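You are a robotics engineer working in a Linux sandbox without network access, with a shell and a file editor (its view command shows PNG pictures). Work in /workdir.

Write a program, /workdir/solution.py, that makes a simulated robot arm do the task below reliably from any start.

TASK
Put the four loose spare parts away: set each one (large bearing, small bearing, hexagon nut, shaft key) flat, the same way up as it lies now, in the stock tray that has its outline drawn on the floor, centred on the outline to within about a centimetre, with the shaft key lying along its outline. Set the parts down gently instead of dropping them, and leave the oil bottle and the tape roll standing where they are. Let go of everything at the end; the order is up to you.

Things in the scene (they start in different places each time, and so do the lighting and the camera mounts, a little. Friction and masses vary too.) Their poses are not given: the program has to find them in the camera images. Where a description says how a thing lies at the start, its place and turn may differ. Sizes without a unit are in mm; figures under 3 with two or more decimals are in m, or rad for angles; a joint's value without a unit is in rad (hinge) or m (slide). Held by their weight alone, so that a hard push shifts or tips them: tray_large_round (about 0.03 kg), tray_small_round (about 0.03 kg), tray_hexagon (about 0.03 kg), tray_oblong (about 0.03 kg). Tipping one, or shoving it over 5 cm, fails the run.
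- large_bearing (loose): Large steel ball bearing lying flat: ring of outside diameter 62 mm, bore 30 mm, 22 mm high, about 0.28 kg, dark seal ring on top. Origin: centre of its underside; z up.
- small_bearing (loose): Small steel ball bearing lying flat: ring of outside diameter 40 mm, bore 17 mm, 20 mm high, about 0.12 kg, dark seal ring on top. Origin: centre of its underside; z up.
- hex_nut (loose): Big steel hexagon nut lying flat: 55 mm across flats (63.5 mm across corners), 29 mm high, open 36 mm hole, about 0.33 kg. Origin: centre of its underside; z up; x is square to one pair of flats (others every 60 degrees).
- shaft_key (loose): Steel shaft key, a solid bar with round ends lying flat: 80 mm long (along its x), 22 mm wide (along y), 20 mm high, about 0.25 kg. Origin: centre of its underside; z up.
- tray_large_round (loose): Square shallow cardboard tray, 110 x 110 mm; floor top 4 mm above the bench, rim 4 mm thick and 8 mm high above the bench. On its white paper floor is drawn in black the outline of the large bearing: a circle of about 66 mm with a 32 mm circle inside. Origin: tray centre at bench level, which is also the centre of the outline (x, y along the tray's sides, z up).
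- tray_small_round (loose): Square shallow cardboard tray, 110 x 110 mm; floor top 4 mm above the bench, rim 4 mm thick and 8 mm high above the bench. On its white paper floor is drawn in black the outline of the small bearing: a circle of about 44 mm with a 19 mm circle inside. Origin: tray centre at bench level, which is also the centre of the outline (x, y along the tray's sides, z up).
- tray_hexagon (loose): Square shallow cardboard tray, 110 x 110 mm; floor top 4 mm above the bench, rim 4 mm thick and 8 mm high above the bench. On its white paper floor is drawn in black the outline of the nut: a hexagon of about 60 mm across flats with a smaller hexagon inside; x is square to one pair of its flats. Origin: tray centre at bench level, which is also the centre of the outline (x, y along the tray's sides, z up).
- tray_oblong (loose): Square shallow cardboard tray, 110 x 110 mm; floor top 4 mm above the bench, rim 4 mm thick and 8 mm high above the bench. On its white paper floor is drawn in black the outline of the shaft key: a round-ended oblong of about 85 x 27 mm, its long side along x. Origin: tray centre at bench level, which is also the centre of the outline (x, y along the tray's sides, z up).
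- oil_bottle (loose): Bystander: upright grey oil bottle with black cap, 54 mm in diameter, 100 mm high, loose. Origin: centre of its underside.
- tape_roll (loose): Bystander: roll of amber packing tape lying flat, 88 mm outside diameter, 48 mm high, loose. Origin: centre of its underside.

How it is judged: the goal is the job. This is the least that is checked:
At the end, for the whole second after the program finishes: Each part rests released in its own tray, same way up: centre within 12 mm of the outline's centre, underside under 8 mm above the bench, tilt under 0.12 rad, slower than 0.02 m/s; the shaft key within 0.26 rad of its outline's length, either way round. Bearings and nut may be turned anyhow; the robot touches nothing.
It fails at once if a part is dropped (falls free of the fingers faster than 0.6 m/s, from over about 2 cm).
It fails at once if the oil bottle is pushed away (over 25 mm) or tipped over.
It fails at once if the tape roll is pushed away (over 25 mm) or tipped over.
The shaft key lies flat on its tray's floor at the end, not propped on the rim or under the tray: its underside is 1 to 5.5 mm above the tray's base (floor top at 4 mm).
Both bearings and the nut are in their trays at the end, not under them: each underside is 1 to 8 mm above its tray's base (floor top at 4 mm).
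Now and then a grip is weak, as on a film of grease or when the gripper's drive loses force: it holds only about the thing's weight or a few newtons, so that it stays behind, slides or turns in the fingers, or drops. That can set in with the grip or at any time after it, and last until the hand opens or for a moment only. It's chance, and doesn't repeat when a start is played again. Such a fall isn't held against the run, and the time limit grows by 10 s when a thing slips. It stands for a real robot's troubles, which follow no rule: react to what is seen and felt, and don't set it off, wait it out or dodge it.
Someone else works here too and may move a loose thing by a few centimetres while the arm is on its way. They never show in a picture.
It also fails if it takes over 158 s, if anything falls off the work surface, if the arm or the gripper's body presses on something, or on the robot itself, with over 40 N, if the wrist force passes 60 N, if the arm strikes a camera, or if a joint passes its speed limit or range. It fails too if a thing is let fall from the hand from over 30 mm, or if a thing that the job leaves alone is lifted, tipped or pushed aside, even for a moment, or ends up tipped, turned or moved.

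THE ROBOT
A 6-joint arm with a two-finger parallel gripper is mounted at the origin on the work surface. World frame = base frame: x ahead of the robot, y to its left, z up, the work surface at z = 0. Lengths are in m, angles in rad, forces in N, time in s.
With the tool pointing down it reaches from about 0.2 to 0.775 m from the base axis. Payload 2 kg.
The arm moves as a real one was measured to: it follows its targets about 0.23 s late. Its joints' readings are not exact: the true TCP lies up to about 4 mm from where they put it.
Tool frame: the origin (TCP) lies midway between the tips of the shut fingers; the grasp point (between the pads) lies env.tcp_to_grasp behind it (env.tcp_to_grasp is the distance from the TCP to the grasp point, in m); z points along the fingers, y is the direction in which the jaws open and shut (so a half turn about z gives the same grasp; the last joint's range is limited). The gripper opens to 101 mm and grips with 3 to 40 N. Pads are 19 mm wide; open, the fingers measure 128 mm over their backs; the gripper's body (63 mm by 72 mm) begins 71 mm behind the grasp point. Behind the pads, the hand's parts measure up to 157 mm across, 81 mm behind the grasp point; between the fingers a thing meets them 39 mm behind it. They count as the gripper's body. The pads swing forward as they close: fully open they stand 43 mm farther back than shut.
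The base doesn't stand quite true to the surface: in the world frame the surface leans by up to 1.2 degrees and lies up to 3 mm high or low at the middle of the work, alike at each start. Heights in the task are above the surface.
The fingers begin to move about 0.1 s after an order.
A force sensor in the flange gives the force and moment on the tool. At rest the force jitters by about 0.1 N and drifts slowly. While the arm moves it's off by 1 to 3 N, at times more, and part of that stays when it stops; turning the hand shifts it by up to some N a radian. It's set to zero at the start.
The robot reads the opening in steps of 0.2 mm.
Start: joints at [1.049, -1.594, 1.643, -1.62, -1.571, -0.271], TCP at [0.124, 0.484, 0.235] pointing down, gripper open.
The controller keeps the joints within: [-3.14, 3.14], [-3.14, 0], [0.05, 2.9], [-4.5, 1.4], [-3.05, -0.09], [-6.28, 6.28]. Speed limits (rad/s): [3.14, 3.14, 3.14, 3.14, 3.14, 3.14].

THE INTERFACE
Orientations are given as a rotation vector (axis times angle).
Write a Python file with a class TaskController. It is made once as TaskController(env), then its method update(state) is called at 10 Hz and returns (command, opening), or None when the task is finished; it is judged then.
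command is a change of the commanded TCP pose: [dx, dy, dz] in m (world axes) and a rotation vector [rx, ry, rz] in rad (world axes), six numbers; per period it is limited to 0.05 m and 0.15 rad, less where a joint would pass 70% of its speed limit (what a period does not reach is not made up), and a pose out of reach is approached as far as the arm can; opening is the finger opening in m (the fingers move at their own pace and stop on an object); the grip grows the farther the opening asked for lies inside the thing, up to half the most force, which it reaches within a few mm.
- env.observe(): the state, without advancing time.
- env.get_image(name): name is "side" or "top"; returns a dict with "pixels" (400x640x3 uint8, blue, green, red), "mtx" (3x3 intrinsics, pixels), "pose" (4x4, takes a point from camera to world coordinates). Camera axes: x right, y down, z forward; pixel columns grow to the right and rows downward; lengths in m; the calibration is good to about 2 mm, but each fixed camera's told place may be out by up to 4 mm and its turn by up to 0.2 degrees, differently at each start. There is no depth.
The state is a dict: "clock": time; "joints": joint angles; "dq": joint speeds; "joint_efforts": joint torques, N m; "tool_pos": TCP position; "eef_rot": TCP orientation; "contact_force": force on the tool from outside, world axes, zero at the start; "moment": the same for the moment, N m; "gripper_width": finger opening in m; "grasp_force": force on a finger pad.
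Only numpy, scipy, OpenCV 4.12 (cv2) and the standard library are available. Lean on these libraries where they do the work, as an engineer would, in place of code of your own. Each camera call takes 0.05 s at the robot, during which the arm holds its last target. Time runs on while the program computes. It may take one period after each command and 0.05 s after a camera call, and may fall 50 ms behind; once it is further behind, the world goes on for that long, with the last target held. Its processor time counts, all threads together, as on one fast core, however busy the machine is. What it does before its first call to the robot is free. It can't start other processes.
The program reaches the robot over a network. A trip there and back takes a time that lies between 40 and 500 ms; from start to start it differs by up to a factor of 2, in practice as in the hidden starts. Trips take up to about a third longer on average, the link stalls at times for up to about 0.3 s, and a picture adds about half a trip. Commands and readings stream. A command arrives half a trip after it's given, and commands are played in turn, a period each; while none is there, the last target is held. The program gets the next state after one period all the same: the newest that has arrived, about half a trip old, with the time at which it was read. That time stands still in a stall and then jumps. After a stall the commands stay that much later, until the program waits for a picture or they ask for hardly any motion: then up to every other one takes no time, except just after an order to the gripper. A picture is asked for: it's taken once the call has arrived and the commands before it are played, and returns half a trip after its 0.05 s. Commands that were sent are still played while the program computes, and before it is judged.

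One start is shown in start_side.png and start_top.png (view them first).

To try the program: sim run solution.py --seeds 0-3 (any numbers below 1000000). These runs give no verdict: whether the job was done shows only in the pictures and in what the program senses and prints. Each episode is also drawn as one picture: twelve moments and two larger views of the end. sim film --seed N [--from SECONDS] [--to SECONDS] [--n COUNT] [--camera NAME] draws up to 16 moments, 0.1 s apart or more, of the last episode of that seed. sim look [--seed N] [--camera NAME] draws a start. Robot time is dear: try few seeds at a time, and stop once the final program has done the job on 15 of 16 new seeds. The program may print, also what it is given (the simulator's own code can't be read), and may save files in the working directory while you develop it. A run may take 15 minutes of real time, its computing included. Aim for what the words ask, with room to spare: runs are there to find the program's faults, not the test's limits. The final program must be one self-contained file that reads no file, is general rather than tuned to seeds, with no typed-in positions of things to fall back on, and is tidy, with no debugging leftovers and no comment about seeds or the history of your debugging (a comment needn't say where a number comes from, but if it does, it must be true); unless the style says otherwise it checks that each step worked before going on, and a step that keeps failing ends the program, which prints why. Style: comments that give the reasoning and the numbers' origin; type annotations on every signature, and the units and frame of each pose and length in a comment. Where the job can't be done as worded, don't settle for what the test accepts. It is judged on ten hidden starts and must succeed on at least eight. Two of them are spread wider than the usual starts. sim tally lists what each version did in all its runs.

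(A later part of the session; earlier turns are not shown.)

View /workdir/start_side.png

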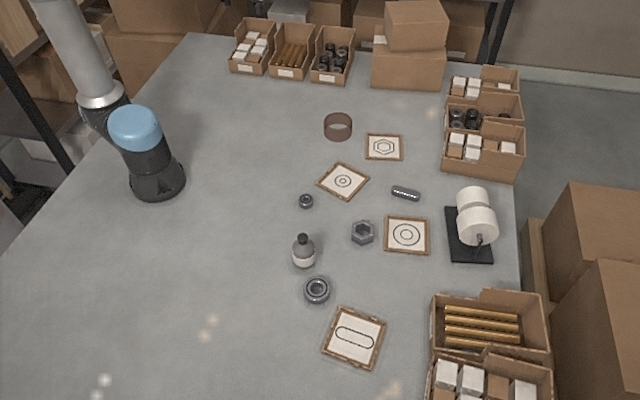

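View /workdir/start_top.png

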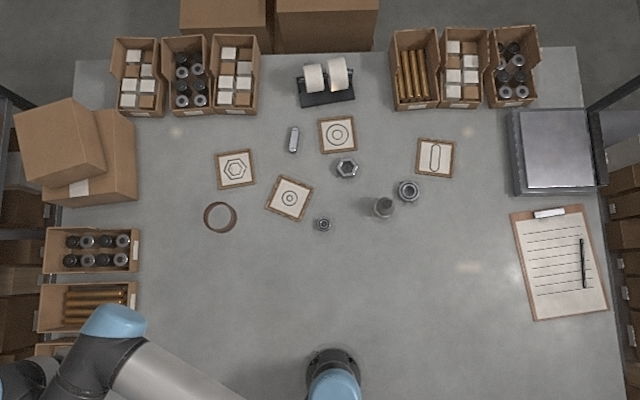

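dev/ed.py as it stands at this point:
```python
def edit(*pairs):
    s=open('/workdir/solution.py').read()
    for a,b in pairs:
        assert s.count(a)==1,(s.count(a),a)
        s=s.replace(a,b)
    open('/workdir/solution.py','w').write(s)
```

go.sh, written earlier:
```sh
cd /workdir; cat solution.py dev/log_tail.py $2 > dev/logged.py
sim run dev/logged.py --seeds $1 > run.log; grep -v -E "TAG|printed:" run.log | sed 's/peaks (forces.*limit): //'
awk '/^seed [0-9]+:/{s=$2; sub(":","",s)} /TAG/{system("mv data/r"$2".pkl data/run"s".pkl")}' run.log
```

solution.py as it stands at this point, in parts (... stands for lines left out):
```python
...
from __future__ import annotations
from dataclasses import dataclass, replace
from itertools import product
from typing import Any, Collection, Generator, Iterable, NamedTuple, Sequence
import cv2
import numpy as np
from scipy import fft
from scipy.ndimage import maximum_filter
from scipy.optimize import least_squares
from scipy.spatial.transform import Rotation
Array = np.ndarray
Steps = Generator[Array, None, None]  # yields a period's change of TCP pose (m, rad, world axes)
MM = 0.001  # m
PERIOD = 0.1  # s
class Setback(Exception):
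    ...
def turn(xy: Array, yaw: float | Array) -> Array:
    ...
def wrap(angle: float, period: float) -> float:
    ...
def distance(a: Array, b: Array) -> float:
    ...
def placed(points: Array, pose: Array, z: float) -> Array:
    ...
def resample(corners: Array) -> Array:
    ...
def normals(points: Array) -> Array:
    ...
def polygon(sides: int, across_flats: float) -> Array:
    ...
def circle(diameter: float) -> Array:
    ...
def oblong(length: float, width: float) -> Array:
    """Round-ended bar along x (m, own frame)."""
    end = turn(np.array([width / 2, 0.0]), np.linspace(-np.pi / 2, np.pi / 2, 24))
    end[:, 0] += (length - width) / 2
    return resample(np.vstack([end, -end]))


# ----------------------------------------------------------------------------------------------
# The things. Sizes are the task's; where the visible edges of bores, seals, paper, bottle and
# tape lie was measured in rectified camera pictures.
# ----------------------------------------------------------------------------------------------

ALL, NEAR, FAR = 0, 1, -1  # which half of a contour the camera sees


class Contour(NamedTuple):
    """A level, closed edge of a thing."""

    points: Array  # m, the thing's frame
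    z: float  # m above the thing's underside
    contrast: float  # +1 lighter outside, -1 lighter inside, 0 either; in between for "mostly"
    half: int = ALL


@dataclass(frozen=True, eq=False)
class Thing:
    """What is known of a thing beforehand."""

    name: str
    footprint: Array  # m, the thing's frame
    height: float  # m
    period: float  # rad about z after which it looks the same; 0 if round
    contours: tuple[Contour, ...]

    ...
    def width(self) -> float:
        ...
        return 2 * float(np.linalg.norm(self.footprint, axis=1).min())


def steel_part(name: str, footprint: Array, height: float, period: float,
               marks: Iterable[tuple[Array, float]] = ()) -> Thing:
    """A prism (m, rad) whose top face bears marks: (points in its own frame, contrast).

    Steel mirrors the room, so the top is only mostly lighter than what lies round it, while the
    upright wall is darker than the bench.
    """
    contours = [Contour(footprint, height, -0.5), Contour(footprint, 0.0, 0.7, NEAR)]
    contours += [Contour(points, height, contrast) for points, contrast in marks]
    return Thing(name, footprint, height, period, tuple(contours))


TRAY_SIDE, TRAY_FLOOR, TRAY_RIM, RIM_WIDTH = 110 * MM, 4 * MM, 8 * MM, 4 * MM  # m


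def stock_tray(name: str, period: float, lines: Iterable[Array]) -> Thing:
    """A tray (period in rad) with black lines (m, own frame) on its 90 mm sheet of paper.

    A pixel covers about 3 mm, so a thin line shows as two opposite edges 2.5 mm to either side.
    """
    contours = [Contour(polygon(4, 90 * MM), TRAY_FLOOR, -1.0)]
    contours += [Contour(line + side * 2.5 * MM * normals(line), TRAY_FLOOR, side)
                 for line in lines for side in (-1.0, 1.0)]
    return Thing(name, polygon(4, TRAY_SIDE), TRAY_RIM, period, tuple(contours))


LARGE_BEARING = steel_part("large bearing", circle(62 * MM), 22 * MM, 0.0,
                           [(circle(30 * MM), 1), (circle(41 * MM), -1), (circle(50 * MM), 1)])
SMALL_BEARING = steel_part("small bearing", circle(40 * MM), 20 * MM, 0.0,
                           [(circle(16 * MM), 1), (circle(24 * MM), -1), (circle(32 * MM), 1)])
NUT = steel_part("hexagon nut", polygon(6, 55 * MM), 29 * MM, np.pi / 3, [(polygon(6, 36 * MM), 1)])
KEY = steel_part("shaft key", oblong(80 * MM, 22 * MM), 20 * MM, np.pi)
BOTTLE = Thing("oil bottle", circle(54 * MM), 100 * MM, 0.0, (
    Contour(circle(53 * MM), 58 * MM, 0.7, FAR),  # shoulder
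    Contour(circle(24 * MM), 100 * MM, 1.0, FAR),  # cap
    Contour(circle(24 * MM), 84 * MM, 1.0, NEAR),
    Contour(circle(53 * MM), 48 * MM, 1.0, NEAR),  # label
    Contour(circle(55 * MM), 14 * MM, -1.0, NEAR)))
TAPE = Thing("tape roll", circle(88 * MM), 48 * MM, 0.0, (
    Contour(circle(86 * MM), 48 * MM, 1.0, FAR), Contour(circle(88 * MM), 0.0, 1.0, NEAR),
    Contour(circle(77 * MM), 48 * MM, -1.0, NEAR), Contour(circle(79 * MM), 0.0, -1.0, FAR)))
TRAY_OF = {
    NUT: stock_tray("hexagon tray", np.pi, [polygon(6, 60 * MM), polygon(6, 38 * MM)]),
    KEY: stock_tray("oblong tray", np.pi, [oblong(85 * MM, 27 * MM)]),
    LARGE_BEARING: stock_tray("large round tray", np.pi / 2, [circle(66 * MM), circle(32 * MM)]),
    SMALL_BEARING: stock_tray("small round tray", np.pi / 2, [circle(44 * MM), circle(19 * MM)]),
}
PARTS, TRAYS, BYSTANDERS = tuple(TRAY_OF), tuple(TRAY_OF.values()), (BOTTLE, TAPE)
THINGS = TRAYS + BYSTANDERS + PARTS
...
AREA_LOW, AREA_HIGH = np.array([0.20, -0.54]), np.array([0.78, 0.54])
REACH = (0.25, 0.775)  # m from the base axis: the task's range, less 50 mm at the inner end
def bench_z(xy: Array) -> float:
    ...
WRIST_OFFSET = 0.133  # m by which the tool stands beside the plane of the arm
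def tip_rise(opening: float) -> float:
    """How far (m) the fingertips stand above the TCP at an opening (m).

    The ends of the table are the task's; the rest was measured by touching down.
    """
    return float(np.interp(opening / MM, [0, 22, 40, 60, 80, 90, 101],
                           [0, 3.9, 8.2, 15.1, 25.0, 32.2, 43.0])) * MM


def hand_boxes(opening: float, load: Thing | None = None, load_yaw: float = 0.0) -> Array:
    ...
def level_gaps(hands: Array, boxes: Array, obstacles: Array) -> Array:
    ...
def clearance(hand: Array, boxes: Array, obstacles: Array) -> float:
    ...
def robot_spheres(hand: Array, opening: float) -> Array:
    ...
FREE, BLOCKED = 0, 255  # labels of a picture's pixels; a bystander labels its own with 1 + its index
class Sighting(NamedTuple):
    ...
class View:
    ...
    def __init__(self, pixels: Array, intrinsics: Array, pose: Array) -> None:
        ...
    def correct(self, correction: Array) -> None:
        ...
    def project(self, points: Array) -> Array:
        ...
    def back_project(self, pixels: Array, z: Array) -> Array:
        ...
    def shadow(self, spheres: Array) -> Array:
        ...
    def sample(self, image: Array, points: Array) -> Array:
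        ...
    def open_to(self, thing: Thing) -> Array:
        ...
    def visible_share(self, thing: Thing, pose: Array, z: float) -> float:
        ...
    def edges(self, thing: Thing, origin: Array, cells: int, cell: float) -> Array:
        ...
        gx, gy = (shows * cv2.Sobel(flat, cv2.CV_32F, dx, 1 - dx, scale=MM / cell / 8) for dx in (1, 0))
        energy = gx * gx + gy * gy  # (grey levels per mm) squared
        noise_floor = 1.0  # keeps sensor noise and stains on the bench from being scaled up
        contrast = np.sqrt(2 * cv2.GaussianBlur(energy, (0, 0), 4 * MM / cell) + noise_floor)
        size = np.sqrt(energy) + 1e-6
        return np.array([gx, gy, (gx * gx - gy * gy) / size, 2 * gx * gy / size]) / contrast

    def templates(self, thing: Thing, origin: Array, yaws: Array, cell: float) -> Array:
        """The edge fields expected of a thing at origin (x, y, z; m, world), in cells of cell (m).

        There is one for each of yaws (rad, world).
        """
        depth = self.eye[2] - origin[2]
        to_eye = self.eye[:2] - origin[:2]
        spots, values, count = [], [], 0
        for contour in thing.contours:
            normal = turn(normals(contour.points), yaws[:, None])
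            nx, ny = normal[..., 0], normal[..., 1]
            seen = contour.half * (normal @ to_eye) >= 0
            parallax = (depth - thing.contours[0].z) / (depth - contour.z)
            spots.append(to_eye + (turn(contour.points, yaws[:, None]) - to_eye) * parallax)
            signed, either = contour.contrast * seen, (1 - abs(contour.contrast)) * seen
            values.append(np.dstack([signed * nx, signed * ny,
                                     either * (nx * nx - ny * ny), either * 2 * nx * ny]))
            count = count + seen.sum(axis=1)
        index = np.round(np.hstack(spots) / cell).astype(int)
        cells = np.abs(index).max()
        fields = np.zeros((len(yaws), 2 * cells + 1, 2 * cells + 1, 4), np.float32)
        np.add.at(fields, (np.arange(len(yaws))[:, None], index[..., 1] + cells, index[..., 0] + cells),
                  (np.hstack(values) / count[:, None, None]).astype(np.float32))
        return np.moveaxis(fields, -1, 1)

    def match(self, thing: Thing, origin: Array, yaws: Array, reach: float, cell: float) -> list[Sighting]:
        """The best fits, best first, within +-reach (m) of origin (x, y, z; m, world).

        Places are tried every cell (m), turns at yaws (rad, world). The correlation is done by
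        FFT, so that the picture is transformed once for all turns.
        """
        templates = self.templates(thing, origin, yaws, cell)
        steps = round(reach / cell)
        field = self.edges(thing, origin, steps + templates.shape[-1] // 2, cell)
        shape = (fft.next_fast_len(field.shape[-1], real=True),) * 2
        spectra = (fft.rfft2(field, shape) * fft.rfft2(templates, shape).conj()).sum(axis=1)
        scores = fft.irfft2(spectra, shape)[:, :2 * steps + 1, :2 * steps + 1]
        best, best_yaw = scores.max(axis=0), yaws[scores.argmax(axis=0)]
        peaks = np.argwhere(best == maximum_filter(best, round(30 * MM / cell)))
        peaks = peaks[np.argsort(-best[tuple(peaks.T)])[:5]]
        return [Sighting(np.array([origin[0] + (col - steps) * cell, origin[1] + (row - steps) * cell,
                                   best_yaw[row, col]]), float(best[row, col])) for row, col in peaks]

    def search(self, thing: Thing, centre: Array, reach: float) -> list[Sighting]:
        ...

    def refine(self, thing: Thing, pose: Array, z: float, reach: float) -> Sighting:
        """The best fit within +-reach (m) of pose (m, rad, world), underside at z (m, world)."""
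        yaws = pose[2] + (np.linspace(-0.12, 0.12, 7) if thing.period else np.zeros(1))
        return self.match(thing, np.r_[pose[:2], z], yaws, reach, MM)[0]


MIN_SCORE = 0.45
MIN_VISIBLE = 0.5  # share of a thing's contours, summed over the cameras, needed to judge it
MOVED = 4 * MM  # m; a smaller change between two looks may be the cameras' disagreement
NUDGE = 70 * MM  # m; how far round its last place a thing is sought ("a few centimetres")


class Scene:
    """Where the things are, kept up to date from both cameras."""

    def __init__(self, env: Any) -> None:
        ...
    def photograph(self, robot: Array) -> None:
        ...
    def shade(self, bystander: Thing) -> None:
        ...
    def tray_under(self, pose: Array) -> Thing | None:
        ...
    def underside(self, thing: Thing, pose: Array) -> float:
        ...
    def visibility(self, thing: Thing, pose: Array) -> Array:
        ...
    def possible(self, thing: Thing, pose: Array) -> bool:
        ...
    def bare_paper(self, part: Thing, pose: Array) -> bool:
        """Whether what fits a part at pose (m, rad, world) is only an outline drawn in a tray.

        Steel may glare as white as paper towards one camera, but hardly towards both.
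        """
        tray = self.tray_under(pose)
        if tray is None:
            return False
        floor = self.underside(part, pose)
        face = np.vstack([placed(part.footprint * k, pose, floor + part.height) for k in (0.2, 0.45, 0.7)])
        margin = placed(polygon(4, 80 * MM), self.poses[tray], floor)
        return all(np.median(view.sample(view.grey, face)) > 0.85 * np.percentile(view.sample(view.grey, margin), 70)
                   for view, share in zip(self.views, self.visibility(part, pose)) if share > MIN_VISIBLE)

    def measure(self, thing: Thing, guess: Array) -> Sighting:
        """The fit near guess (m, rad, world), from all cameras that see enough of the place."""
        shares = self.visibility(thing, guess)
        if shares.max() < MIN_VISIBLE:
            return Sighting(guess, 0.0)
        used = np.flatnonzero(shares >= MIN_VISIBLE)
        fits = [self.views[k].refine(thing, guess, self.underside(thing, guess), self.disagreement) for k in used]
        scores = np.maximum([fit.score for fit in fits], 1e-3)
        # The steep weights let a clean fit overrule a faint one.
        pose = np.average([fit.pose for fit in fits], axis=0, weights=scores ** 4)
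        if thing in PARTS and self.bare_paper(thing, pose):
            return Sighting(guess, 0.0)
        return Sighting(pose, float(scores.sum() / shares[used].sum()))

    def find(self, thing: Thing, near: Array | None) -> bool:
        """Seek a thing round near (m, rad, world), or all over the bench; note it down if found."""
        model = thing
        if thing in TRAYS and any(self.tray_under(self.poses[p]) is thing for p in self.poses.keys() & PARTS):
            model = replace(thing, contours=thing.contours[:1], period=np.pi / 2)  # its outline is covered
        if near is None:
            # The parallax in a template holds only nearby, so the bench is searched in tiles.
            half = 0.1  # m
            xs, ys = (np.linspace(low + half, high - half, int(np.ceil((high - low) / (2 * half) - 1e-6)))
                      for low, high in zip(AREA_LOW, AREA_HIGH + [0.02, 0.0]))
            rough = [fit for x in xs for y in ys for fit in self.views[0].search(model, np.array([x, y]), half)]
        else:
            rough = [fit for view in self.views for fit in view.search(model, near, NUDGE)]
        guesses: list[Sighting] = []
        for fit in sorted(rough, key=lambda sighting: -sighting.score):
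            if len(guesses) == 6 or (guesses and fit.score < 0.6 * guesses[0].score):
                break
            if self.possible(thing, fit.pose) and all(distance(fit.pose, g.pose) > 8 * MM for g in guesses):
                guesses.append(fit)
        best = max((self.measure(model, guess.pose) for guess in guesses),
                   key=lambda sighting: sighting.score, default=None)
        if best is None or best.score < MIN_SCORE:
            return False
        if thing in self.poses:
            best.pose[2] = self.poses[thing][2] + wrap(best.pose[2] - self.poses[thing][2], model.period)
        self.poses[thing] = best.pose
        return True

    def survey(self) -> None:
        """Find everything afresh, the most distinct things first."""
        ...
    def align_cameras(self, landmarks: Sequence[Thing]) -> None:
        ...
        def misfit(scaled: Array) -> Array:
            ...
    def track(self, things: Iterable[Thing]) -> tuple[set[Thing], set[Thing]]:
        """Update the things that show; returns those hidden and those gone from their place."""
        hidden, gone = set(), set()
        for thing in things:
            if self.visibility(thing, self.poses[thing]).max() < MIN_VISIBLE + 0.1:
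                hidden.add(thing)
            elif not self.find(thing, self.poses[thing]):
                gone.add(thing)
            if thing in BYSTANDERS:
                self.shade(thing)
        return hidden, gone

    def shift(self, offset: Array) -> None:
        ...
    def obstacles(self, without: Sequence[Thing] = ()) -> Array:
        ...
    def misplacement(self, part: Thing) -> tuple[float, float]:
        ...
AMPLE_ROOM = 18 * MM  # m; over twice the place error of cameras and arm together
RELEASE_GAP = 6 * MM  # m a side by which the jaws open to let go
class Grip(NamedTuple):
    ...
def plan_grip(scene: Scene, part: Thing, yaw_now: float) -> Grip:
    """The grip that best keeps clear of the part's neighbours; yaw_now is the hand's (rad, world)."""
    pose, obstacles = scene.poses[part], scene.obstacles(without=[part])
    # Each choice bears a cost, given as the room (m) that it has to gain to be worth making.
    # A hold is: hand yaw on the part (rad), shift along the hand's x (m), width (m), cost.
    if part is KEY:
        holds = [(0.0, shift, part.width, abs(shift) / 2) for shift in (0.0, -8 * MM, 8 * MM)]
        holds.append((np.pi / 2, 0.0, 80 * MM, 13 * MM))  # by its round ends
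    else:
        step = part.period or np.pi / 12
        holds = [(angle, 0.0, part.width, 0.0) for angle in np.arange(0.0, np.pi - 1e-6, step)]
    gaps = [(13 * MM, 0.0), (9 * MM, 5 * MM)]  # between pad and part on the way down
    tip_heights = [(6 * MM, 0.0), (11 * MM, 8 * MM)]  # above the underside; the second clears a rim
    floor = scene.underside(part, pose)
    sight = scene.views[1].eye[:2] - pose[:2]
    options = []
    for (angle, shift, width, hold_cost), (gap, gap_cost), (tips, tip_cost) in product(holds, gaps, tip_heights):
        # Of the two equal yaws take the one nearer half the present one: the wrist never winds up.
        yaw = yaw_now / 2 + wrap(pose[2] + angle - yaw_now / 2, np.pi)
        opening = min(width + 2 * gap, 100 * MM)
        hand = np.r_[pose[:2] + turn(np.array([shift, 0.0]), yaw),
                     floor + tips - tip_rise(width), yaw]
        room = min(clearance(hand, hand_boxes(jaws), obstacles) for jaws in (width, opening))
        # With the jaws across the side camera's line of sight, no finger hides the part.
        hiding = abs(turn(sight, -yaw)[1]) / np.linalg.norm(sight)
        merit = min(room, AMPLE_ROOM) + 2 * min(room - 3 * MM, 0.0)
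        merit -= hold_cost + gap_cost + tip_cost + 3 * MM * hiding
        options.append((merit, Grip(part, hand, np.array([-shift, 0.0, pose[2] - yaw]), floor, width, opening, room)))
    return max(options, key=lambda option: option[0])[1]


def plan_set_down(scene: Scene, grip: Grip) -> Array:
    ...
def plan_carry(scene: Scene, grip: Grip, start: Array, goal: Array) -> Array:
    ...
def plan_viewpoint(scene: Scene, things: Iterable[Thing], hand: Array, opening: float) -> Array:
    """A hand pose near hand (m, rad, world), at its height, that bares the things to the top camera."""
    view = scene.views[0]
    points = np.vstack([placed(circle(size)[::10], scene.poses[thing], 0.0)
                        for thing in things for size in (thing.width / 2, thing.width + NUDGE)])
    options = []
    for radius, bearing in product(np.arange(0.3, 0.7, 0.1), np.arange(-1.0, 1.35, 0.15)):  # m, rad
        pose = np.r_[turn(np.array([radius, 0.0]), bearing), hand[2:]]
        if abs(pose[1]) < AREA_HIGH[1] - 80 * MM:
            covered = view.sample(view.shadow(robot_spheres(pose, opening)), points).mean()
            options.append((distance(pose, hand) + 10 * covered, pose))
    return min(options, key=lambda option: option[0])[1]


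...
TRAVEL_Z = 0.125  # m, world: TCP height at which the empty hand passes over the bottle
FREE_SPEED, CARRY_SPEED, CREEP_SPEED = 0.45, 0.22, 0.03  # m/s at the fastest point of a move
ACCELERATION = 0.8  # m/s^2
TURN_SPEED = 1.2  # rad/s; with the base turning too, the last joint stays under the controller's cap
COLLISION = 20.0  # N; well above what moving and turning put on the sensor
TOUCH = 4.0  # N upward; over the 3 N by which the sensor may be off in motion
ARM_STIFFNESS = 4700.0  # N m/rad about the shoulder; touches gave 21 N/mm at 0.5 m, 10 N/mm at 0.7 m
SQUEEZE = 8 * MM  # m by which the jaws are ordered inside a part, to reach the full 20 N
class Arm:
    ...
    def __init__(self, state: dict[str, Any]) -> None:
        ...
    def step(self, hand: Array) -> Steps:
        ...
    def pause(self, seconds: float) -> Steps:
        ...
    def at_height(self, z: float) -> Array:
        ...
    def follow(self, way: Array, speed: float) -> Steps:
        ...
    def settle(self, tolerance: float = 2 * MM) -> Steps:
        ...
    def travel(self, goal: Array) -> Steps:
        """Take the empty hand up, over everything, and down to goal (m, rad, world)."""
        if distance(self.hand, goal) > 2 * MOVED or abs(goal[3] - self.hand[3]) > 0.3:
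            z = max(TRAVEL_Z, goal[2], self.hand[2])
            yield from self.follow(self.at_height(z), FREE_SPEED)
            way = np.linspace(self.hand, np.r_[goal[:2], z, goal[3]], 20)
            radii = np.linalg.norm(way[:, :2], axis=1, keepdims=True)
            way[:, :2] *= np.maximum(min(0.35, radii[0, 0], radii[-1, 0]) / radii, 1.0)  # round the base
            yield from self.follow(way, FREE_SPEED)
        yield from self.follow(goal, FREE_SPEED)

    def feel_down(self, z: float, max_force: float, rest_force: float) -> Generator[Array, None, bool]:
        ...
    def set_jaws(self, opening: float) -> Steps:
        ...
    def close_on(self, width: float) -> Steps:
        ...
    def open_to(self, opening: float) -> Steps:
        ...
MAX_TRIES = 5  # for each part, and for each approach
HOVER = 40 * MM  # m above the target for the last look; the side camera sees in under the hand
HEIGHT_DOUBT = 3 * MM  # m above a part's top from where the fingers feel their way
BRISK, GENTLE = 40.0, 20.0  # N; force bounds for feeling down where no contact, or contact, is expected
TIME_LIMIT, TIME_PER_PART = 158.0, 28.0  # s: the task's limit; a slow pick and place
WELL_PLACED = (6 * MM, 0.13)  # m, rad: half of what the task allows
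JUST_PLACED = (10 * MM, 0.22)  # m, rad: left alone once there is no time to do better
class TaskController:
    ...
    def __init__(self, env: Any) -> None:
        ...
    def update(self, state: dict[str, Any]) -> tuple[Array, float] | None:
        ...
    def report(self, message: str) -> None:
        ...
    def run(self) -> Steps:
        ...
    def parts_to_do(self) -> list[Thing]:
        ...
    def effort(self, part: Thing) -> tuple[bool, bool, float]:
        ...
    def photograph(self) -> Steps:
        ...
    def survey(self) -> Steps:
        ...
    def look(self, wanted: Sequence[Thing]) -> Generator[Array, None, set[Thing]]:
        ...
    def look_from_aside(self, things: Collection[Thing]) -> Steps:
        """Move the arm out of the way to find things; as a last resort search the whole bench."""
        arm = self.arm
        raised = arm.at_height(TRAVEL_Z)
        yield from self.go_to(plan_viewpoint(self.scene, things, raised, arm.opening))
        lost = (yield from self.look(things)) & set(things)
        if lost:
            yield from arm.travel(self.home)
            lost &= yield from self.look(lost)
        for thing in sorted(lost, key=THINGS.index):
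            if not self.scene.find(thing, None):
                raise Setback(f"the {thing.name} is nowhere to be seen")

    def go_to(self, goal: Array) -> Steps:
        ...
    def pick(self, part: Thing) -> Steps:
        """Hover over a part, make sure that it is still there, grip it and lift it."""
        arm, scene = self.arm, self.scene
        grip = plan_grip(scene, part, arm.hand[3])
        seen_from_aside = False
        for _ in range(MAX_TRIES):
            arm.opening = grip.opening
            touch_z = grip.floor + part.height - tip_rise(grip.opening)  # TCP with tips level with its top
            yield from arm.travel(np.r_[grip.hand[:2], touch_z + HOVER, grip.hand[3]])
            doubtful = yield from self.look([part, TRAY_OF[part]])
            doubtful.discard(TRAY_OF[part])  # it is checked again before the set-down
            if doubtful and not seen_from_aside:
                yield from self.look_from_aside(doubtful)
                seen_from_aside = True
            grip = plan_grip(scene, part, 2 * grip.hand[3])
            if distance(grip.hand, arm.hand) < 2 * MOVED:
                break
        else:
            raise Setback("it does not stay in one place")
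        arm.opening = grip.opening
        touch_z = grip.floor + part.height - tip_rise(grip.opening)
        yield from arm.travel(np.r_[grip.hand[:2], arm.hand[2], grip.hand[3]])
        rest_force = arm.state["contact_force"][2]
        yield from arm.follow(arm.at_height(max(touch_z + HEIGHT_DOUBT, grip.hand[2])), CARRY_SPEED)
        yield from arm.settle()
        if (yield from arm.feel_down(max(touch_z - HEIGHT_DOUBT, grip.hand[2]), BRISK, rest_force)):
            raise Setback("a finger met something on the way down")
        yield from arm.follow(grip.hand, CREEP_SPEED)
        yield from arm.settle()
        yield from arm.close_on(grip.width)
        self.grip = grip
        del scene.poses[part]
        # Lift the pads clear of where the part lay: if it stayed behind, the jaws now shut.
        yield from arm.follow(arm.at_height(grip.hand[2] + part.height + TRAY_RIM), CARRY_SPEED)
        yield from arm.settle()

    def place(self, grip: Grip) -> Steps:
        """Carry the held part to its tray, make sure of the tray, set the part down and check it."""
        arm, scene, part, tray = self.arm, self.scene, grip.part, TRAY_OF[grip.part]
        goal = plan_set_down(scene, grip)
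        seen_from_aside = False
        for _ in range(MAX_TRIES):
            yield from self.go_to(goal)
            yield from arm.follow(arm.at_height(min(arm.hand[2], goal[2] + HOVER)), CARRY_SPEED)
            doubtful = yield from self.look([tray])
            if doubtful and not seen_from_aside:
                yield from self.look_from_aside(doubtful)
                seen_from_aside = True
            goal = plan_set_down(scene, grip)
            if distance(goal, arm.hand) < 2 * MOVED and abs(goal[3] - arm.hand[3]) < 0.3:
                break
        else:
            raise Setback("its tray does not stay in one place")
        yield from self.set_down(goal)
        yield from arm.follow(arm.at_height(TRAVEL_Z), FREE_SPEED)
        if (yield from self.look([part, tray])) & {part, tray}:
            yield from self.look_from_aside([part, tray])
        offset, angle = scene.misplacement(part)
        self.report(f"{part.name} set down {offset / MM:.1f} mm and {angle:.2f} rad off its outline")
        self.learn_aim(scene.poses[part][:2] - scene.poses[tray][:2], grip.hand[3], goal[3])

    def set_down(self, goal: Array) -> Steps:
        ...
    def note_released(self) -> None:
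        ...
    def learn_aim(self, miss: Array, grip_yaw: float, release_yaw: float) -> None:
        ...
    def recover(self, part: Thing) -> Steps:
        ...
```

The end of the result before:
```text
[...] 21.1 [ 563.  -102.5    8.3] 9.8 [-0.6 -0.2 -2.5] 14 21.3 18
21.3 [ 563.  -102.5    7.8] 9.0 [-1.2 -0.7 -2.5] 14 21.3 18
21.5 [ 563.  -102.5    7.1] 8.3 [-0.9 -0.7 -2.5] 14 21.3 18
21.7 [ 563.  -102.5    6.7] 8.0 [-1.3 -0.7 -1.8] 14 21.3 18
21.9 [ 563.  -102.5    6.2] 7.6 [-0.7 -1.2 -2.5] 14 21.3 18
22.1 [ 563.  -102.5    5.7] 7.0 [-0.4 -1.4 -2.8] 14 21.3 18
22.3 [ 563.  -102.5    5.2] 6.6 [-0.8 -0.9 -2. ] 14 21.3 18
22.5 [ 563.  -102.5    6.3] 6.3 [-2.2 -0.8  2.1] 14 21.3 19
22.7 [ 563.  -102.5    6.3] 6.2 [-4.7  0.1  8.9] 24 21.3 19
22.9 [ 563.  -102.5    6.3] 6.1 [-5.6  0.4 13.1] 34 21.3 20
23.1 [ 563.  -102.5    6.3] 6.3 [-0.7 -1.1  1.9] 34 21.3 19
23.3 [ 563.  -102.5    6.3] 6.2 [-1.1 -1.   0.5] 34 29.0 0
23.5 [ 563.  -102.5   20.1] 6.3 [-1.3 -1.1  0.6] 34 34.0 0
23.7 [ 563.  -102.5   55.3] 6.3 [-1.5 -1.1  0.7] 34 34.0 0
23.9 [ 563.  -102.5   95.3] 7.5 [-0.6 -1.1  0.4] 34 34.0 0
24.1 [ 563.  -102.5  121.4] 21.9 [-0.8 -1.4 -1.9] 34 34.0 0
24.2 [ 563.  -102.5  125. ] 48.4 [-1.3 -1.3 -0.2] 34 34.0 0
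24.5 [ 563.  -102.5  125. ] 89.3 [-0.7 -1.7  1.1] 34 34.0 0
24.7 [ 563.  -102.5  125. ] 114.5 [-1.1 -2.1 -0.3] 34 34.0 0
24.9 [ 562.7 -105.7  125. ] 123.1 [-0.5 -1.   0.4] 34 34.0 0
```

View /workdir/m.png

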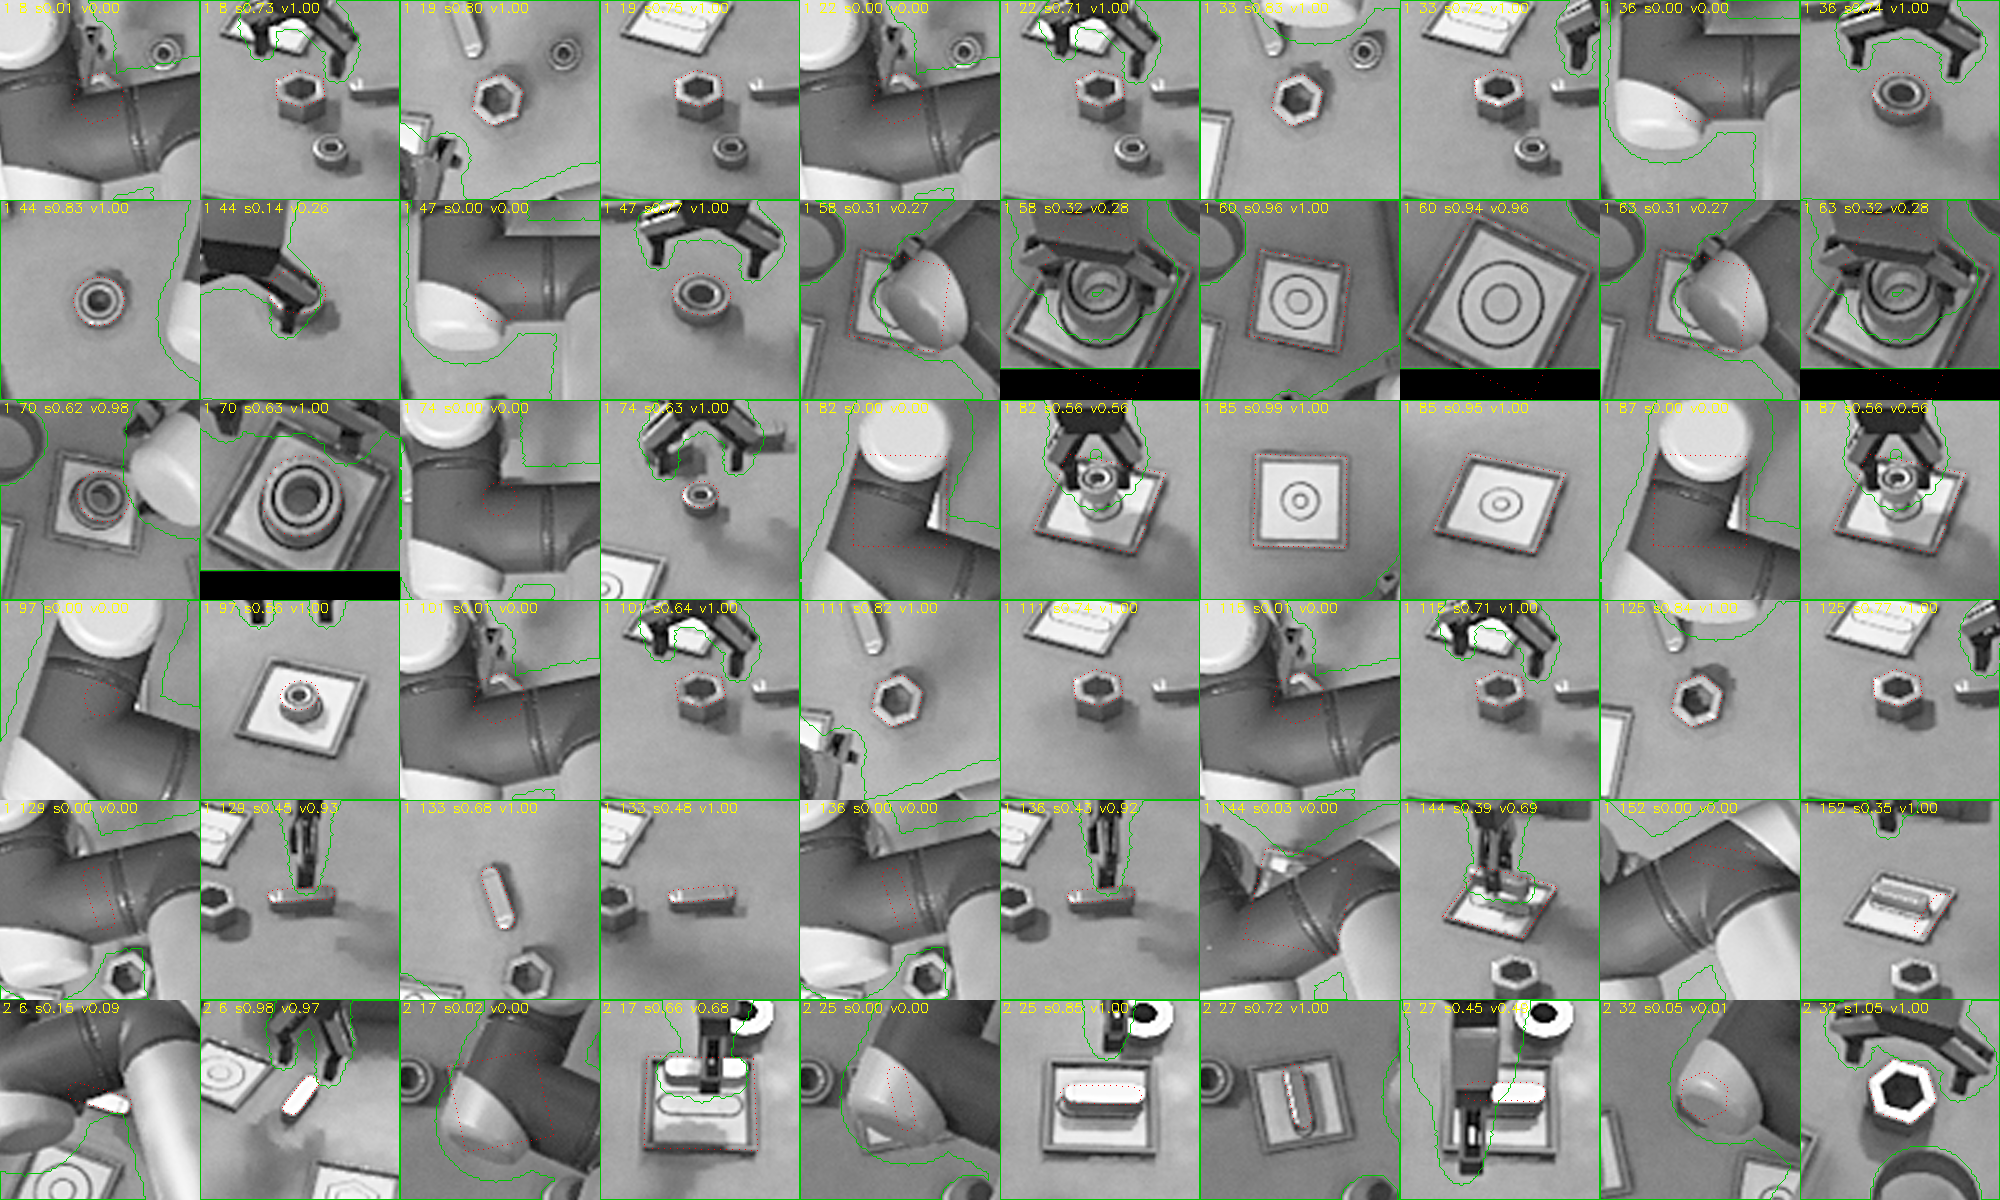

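```bash
cd /workdir/dev; python3 - <<'E'
from ed import edit
edit(("[0, 22, 40, 60, 80, 90, 101]","[0, 22, 40, 60, 80, 90, 100, 101]"),("[0, 3.9, 8.2, 15.1, 25.0, 32.2, 43.0]","[0, 1.8, 5.0, 11.0, 20.8, 28.5, 41.3, 43.0]"),
('''        step = part.period or np.pi / 12
        holds = [(angle, 0.0,''','''        step = part.period or np.pi / 12  # the nut by its flats, one pair of which is square to its x
        holds = [(np.pi / 2 + angle, 0.0,'''),
("    half: int = ALL\n","    half: int = ALL\n    dark_contrast: float | None = None  # the contrast when the thing looks dark, if that differs\n"),
('''    Steel mirrors the room, so the top is only mostly lighter than what lies round it, while the
    upright wall is darker than the bench.
    """
    contours = [Contour(footprint, height, -0.5), Contour(footprint, 0.0, 0.7, NEAR)]''','''    Steel mirrors the room, so the top may be lighter or darker than what lies behind it, while
    the upright wall is darker than the bench.
    """
    contours = [Contour(footprint, height, -0.6, FAR, 0.7), Contour(footprint, height, -0.6, NEAR, -0.2),
                Contour(footprint, 0.0, 0.7, NEAR)]'''),
("origin: Array, yaws: Array, cell: float) -> Array:","origin: Array, yaws: Array, dark: Array, cell: float) -> Array:"),
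("There is one for each of yaws (rad, world).","There is one for each of yaws (rad, world); dark says for each which way the thing looks."),
("            signed, either = contour.contrast * seen, (1 - abs(contour.contrast)) * seen\n","""            contrast = np.full((len(yaws), 1), float(contour.contrast))
            if contour.dark_contrast is not None:
                contrast[dark] = contour.dark_contrast
            signed, either = contrast * seen, (1 - abs(contrast)) * seen
"""),
("        templates = self.templates(thing, origin, yaws, cell)\n","""        looks = [False, True] if thing in PARTS else [False]
        yaws, dark = np.tile(yaws, len(looks)), np.repeat(looks, len(yaws))
        templates = self.templates(thing, origin, yaws, dark, cell)
"""),
('''MIN_SCORE = 0.45
MIN_VISIBLE = 0.5  # share of a thing's contours, summed over the cameras, needed to judge it
''','''MIN_SCORE = 0.45  # true fits score 0.55 and up, even in dull light
SURE_SCORE = 0.65  # needed to believe, on one camera's word, that a thing has been moved
'''),
("    @property\n    def width",'''    min_visible: float = 0.6  # share of the contours that a camera must see to judge it

    @property
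    def width'''),
("    contours: tuple[Contour, ...]\n\n","    contours: tuple[Contour, ...]\n"),
("TRAY_RIM, period, tuple(contours))","TRAY_RIM, period, tuple(contours), min_visible=0.25)"),
("2.5 mm to either side.\n","2.5 mm to either side.\n    The edges are so long and crisp that what shows round the hand is enough to place the tray.\n"),
('''        return all(np.median(view.sample(view.grey, face)) > 0.85 * np.percentile(view.sample(view.grey, margin), 70)
                   for view, share in zip(self.views, self.visibility(part, pose)) if share > MIN_VISIBLE)''',
'''        ratios = [np.median(view.sample(view.grey, face)) / np.percentile(view.sample(view.grey, margin), 70)
                  for view, share in zip(self.views, self.visibility(part, pose)) if share >= part.min_visible]
        return all(0.85 < ratio < 1.1 for ratio in ratios)'''),
('''        if shares.max() < MIN_VISIBLE:
            return Sighting(guess, 0.0)
        used = np.flatnonzero(shares >= MIN_VISIBLE)
''','''        used = np.flatnonzero(shares >= thing.min_visible)
        if not len(used):
            return Sighting(guess, 0.0)
'''),
("< MIN_VISIBLE + 0.1:","< thing.min_visible:"),
('''        guesses: list[Sighting] = []
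        for fit in sorted(rough, key=lambda sighting: -sighting.score):
            if len(guesses) == 6 or (guesses and fit.score < 0.6 * guesses[0].score):
                break
            if self.possible(thing, fit.pose) and all(distance(fit.pose, g.pose) > 8 * MM for g in guesses):
                guesses.append(fit)
        best = max((self.measure(model, guess.pose) for guess in guesses),
                   key=lambda sighting: sighting.score, default=None)
        if best is None or best.score < MIN_SCORE:
            return False
''','''        guesses: list[Sighting] = []
        for fit in sorted(rough, key=lambda sighting: -sighting.score):
            if len(guesses) == 8 or (guesses and fit.score < 0.55 * guesses[0].score):
                break
            if self.possible(thing, fit.pose) and all(distance(fit.pose, g.pose) > SAME_PLACE for g in guesses):
                guesses.append(fit)
        believed = []
        for guess in guesses:
            fit = self.measure(model, guess.pose)
            stayed = near is not None and distance(fit.pose, near) < 1.5 * SAME_PLACE
            seen_from_top = self.visibility(model, fit.pose)[0] > 0.7
            if fit.score >= (MIN_SCORE if stayed or seen_from_top else SURE_SCORE):
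                believed.append((fit.score + 0.1 * stayed, fit))  # things mostly stay where they are
        if not believed:
            return False
        best = max(believed, key=lambda entry: entry[0])[1]
'''),
("on one camera's word","without the top camera"),
("MOVED = 4 * MM  # m; a smaller change between two looks may be the cameras' disagreement","SAME_PLACE = 8 * MM  # m; a smaller difference may be the error of cameras and arm"),
("distance(self.hand, goal) > 2 * MOVED","distance(self.hand, goal) > SAME_PLACE"),("distance(grip.hand, arm.hand) < 2 * MOVED","distance(grip.hand, arm.hand) < SAME_PLACE"),("distance(goal, arm.hand) < 2 * MOVED","distance(goal, arm.hand) < SAME_PLACE"),
("that bares the things to the top camera.\"\"\"\n    view = scene.views[0]\n","that bares the things to the cameras.\"\"\"\n"),
('''            covered = view.sample(view.shadow(robot_spheres(pose, opening)), points).mean()
            options.append((distance(pose, hand) + 10 * covered, pose))''','''            spheres = robot_spheres(pose, opening)
            top, side = (view.sample(view.shadow(spheres), points).mean() for view in scene.views)
            options.append((distance(pose, hand) + 10 * top + side, pose))  # the top view matters most'''),
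('''        raised = arm.at_height(TRAVEL_Z)
        yield from self.go_to(plan_viewpoint(self.scene, things, raised, arm.opening))''','''        hand = arm.at_height(TRAVEL_Z) if self.grip is None else arm.hand
        yield from self.go_to(plan_viewpoint(self.scene, things, hand, arm.opening))'''),
)
E
cd ..; OMP_NUM_THREADS=1 python3 dev/v3.py | cut -c1-45 | paste - - -; python3 dev/show.py 1:125:170 2:0:30; cp m.png m0.png; bash dev/go.sh 1-4;  python3 dev/show.py 1 2 3 4
```

View /workdir/m.png

```text
 0 2.4s 87/88 86/74 72/81 78/84 77/83 63/78 |	 1 2.2s 98/84 86/88 86/82 71/67 83/76 67/69 |	 2 2.4s 81/91 87/86 87/99 89/99 78/65 65/57 |
 3 2.5s 88/86 86/88 73/76 59/77 74/88 62/74 |	 4 2.1s 93/81 92/82 82/76 79/84 81/78 62/59 |	 5 2.3s 90/86 88/85 68/79 85/92 81/84 69/80 |
 6 2.2s 86/85 91/73 76/90 89/71 75/76 67/77 |	 7 2.1s 81/84 87/81 78/92 64/48 82/82 71/80 |	 8 2.0s 92/83 88/81 78/87 61/86 84/75 77/67 |
 9 2.0s 93/71 88/71 90/99 71/94 81/88 64/53 |	10 2.1s 79/78 85/78 80/98 52/76 75/69 61/64 |	11 2.2s 94/99 88/89 80/74 87/75 78/80 66/56 |
12 2.1s 93/87 89/89 83/95 70/66 85/70 74/63 |	13 2.1s 84/42 90/64 87/99 82/93 82/89 72/83 |	14 2.3s 92/69 86/77 88/82 78/75 82/69 71/67 |
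15 2.3s 76/93 86/82 80/71 90/79 85/72 75/79 |	16 2.4s 78/86 89/87 77/68 65/72 71/73 66/74 |	17 2.3s 92/81 87/76 65/94 76/97 70/79 62/82 |
18 2.3s 68/76 87/87 85/87 82/66 84/70 60/74 |	19 2.3s 89/96 84/87 80/77 61/66 80/78 66/70 |	20 2.3s 77/95 89/77 74/61 86/72 85/71 75/64 |
21 2.3s 81/92 88/81 74/73 63/86 82/80 71/64 |	22 2.2s 68/89 87/88 84/66 92/97 83/82 81/79 |	23 2.2s 74/94 88/79 85/68 92/90 82/85 72/71 |
seed 1: ran (98.88 s, 2.9 s of it while the program computed)
  {'wrist_N': 14.3, 'joint_speed': 0.41}
     29.2 s  hexagon nut set down 3.0 mm and 0.00 rad off its outline
     51.4 s  small bearing set down 2.8 mm and 0.00 rad off its outline
     72.4 s  large bearing set down 2.9 mm and 0.00 rad off its outline
     93.8 s  shaft key set down 2.8 mm and 0.02 rad off its outline
     96.4 s  all four parts are in their trays
seed 2: ran (127.71 s, 2.81 s of it while the program computed)
  {'wrist_N': 27.2, 'joint_speed': 0.37}; upsets: ['large_bearing was moved 19 mm at 15.0 s']
       17.2 look ['oblong tray'] doubt [] moved ['large bearing 18']
       25.4 look ['shaft key', 'oblong tray'] doubt [] moved ['shaft key 19']
     25.4 s  shaft key set down 20.4 mm and 0.00 rad off its outline
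     31.5 s  shaft key: a finger met something on the way down
       34.8 look ['shaft key'] doubt [] moved ['shaft key 22']
       57.3 look ['hexagon nut', 'hexagon tray'] doubt [] moved ['hexagon nut 5']
     57.3 s  hexagon nut set down 8.1 mm and 0.00 rad off its outline
       66.6 look ['hexagon tray'] doubt [] moved ['hexagon tray 5']
     74.5 s  hexagon nut set down 2.9 mm and 0.00 rad off its outline
     96.0 s  small bearing set down 4.0 mm and 0.00 rad off its outline
       99.9 look ['large bearing', 'large round tray'] doubt [('shaft key', [0.0, 1.0])] moved []
       106.9 look ['large bearing', 'large round tray'] doubt [('shaft key', [0.0, 1.0])] moved []
    122.3 s  large bearing set down 3.6 mm and 0.00 rad off its outline
    125.2 s  all four parts are in their trays
seed 3: ran (111.51 s, 2.97 s of it while the program computed)
  {'wrist_N': 12.33, 'joint_speed': 0.44}; upsets: ['large_bearing was moved 25 mm at 13.5 s']
       20.3 look ['shaft key', 'oblong tray'] doubt [('shaft key', [0.7, 1.0])] moved []
     22.8 s  shaft key set down 0.5 mm and 0.05 rad off its outline
     32.2 s  small bearing: it slipped out of the fingers
     42.8 s  hexagon nut: the fingertips came down on something
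     65.5 s  hexagon nut set down 1.4 mm and 0.00 rad off its outline
       68.8 look ['large bearing', 'large round tray'] doubt [] moved ['large bearing 26']
     88.5 s  large bearing set down 1.4 mm and 0.00 rad off its outline
    107.1 s  small bearing set down 2.2 mm and 0.00 rad off its outline
    109.3 s  all four parts are in their trays
seed 4: ran (87.68 s, 2.57 s of it while the program computed)
  {'wrist_N': 13.5, 'joint_speed': 0.43}
     21.3 s  small bearing set down 2.2 mm and 0.00 rad off its outline
     37.1 s  large bearing set down 2.0 mm and 0.00 rad off its outline
       41.5 look ['shaft key', 'oblong tray'] doubt [('shaft key', [0.0, 0.5])] moved []
       47.0 look ['shaft key', 'oblong tray'] doubt [('shaft key', [0.0, 0.5])] moved []
     63.8 s  shaft key set down 4.1 mm and 0.00 rad off its outline
       82.7 look ['hexagon nut', 'hexagon tray'] doubt [] moved ['hexagon nut 5']
     82.7 s  hexagon nut set down 4.1 mm and 0.00 rad off its outline
     85.5 s  all four parts are in their trays
seed 1 drawn, picture: /workdir/pics/film_58_1.png
seed 2 drawn, picture: /workdir/pics/film_58_2.png
seed 3 drawn, picture: /workdir/pics/film_58_3.png
seed 4 drawn, picture: /workdir/pics/film_58_4.png
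4 run
```

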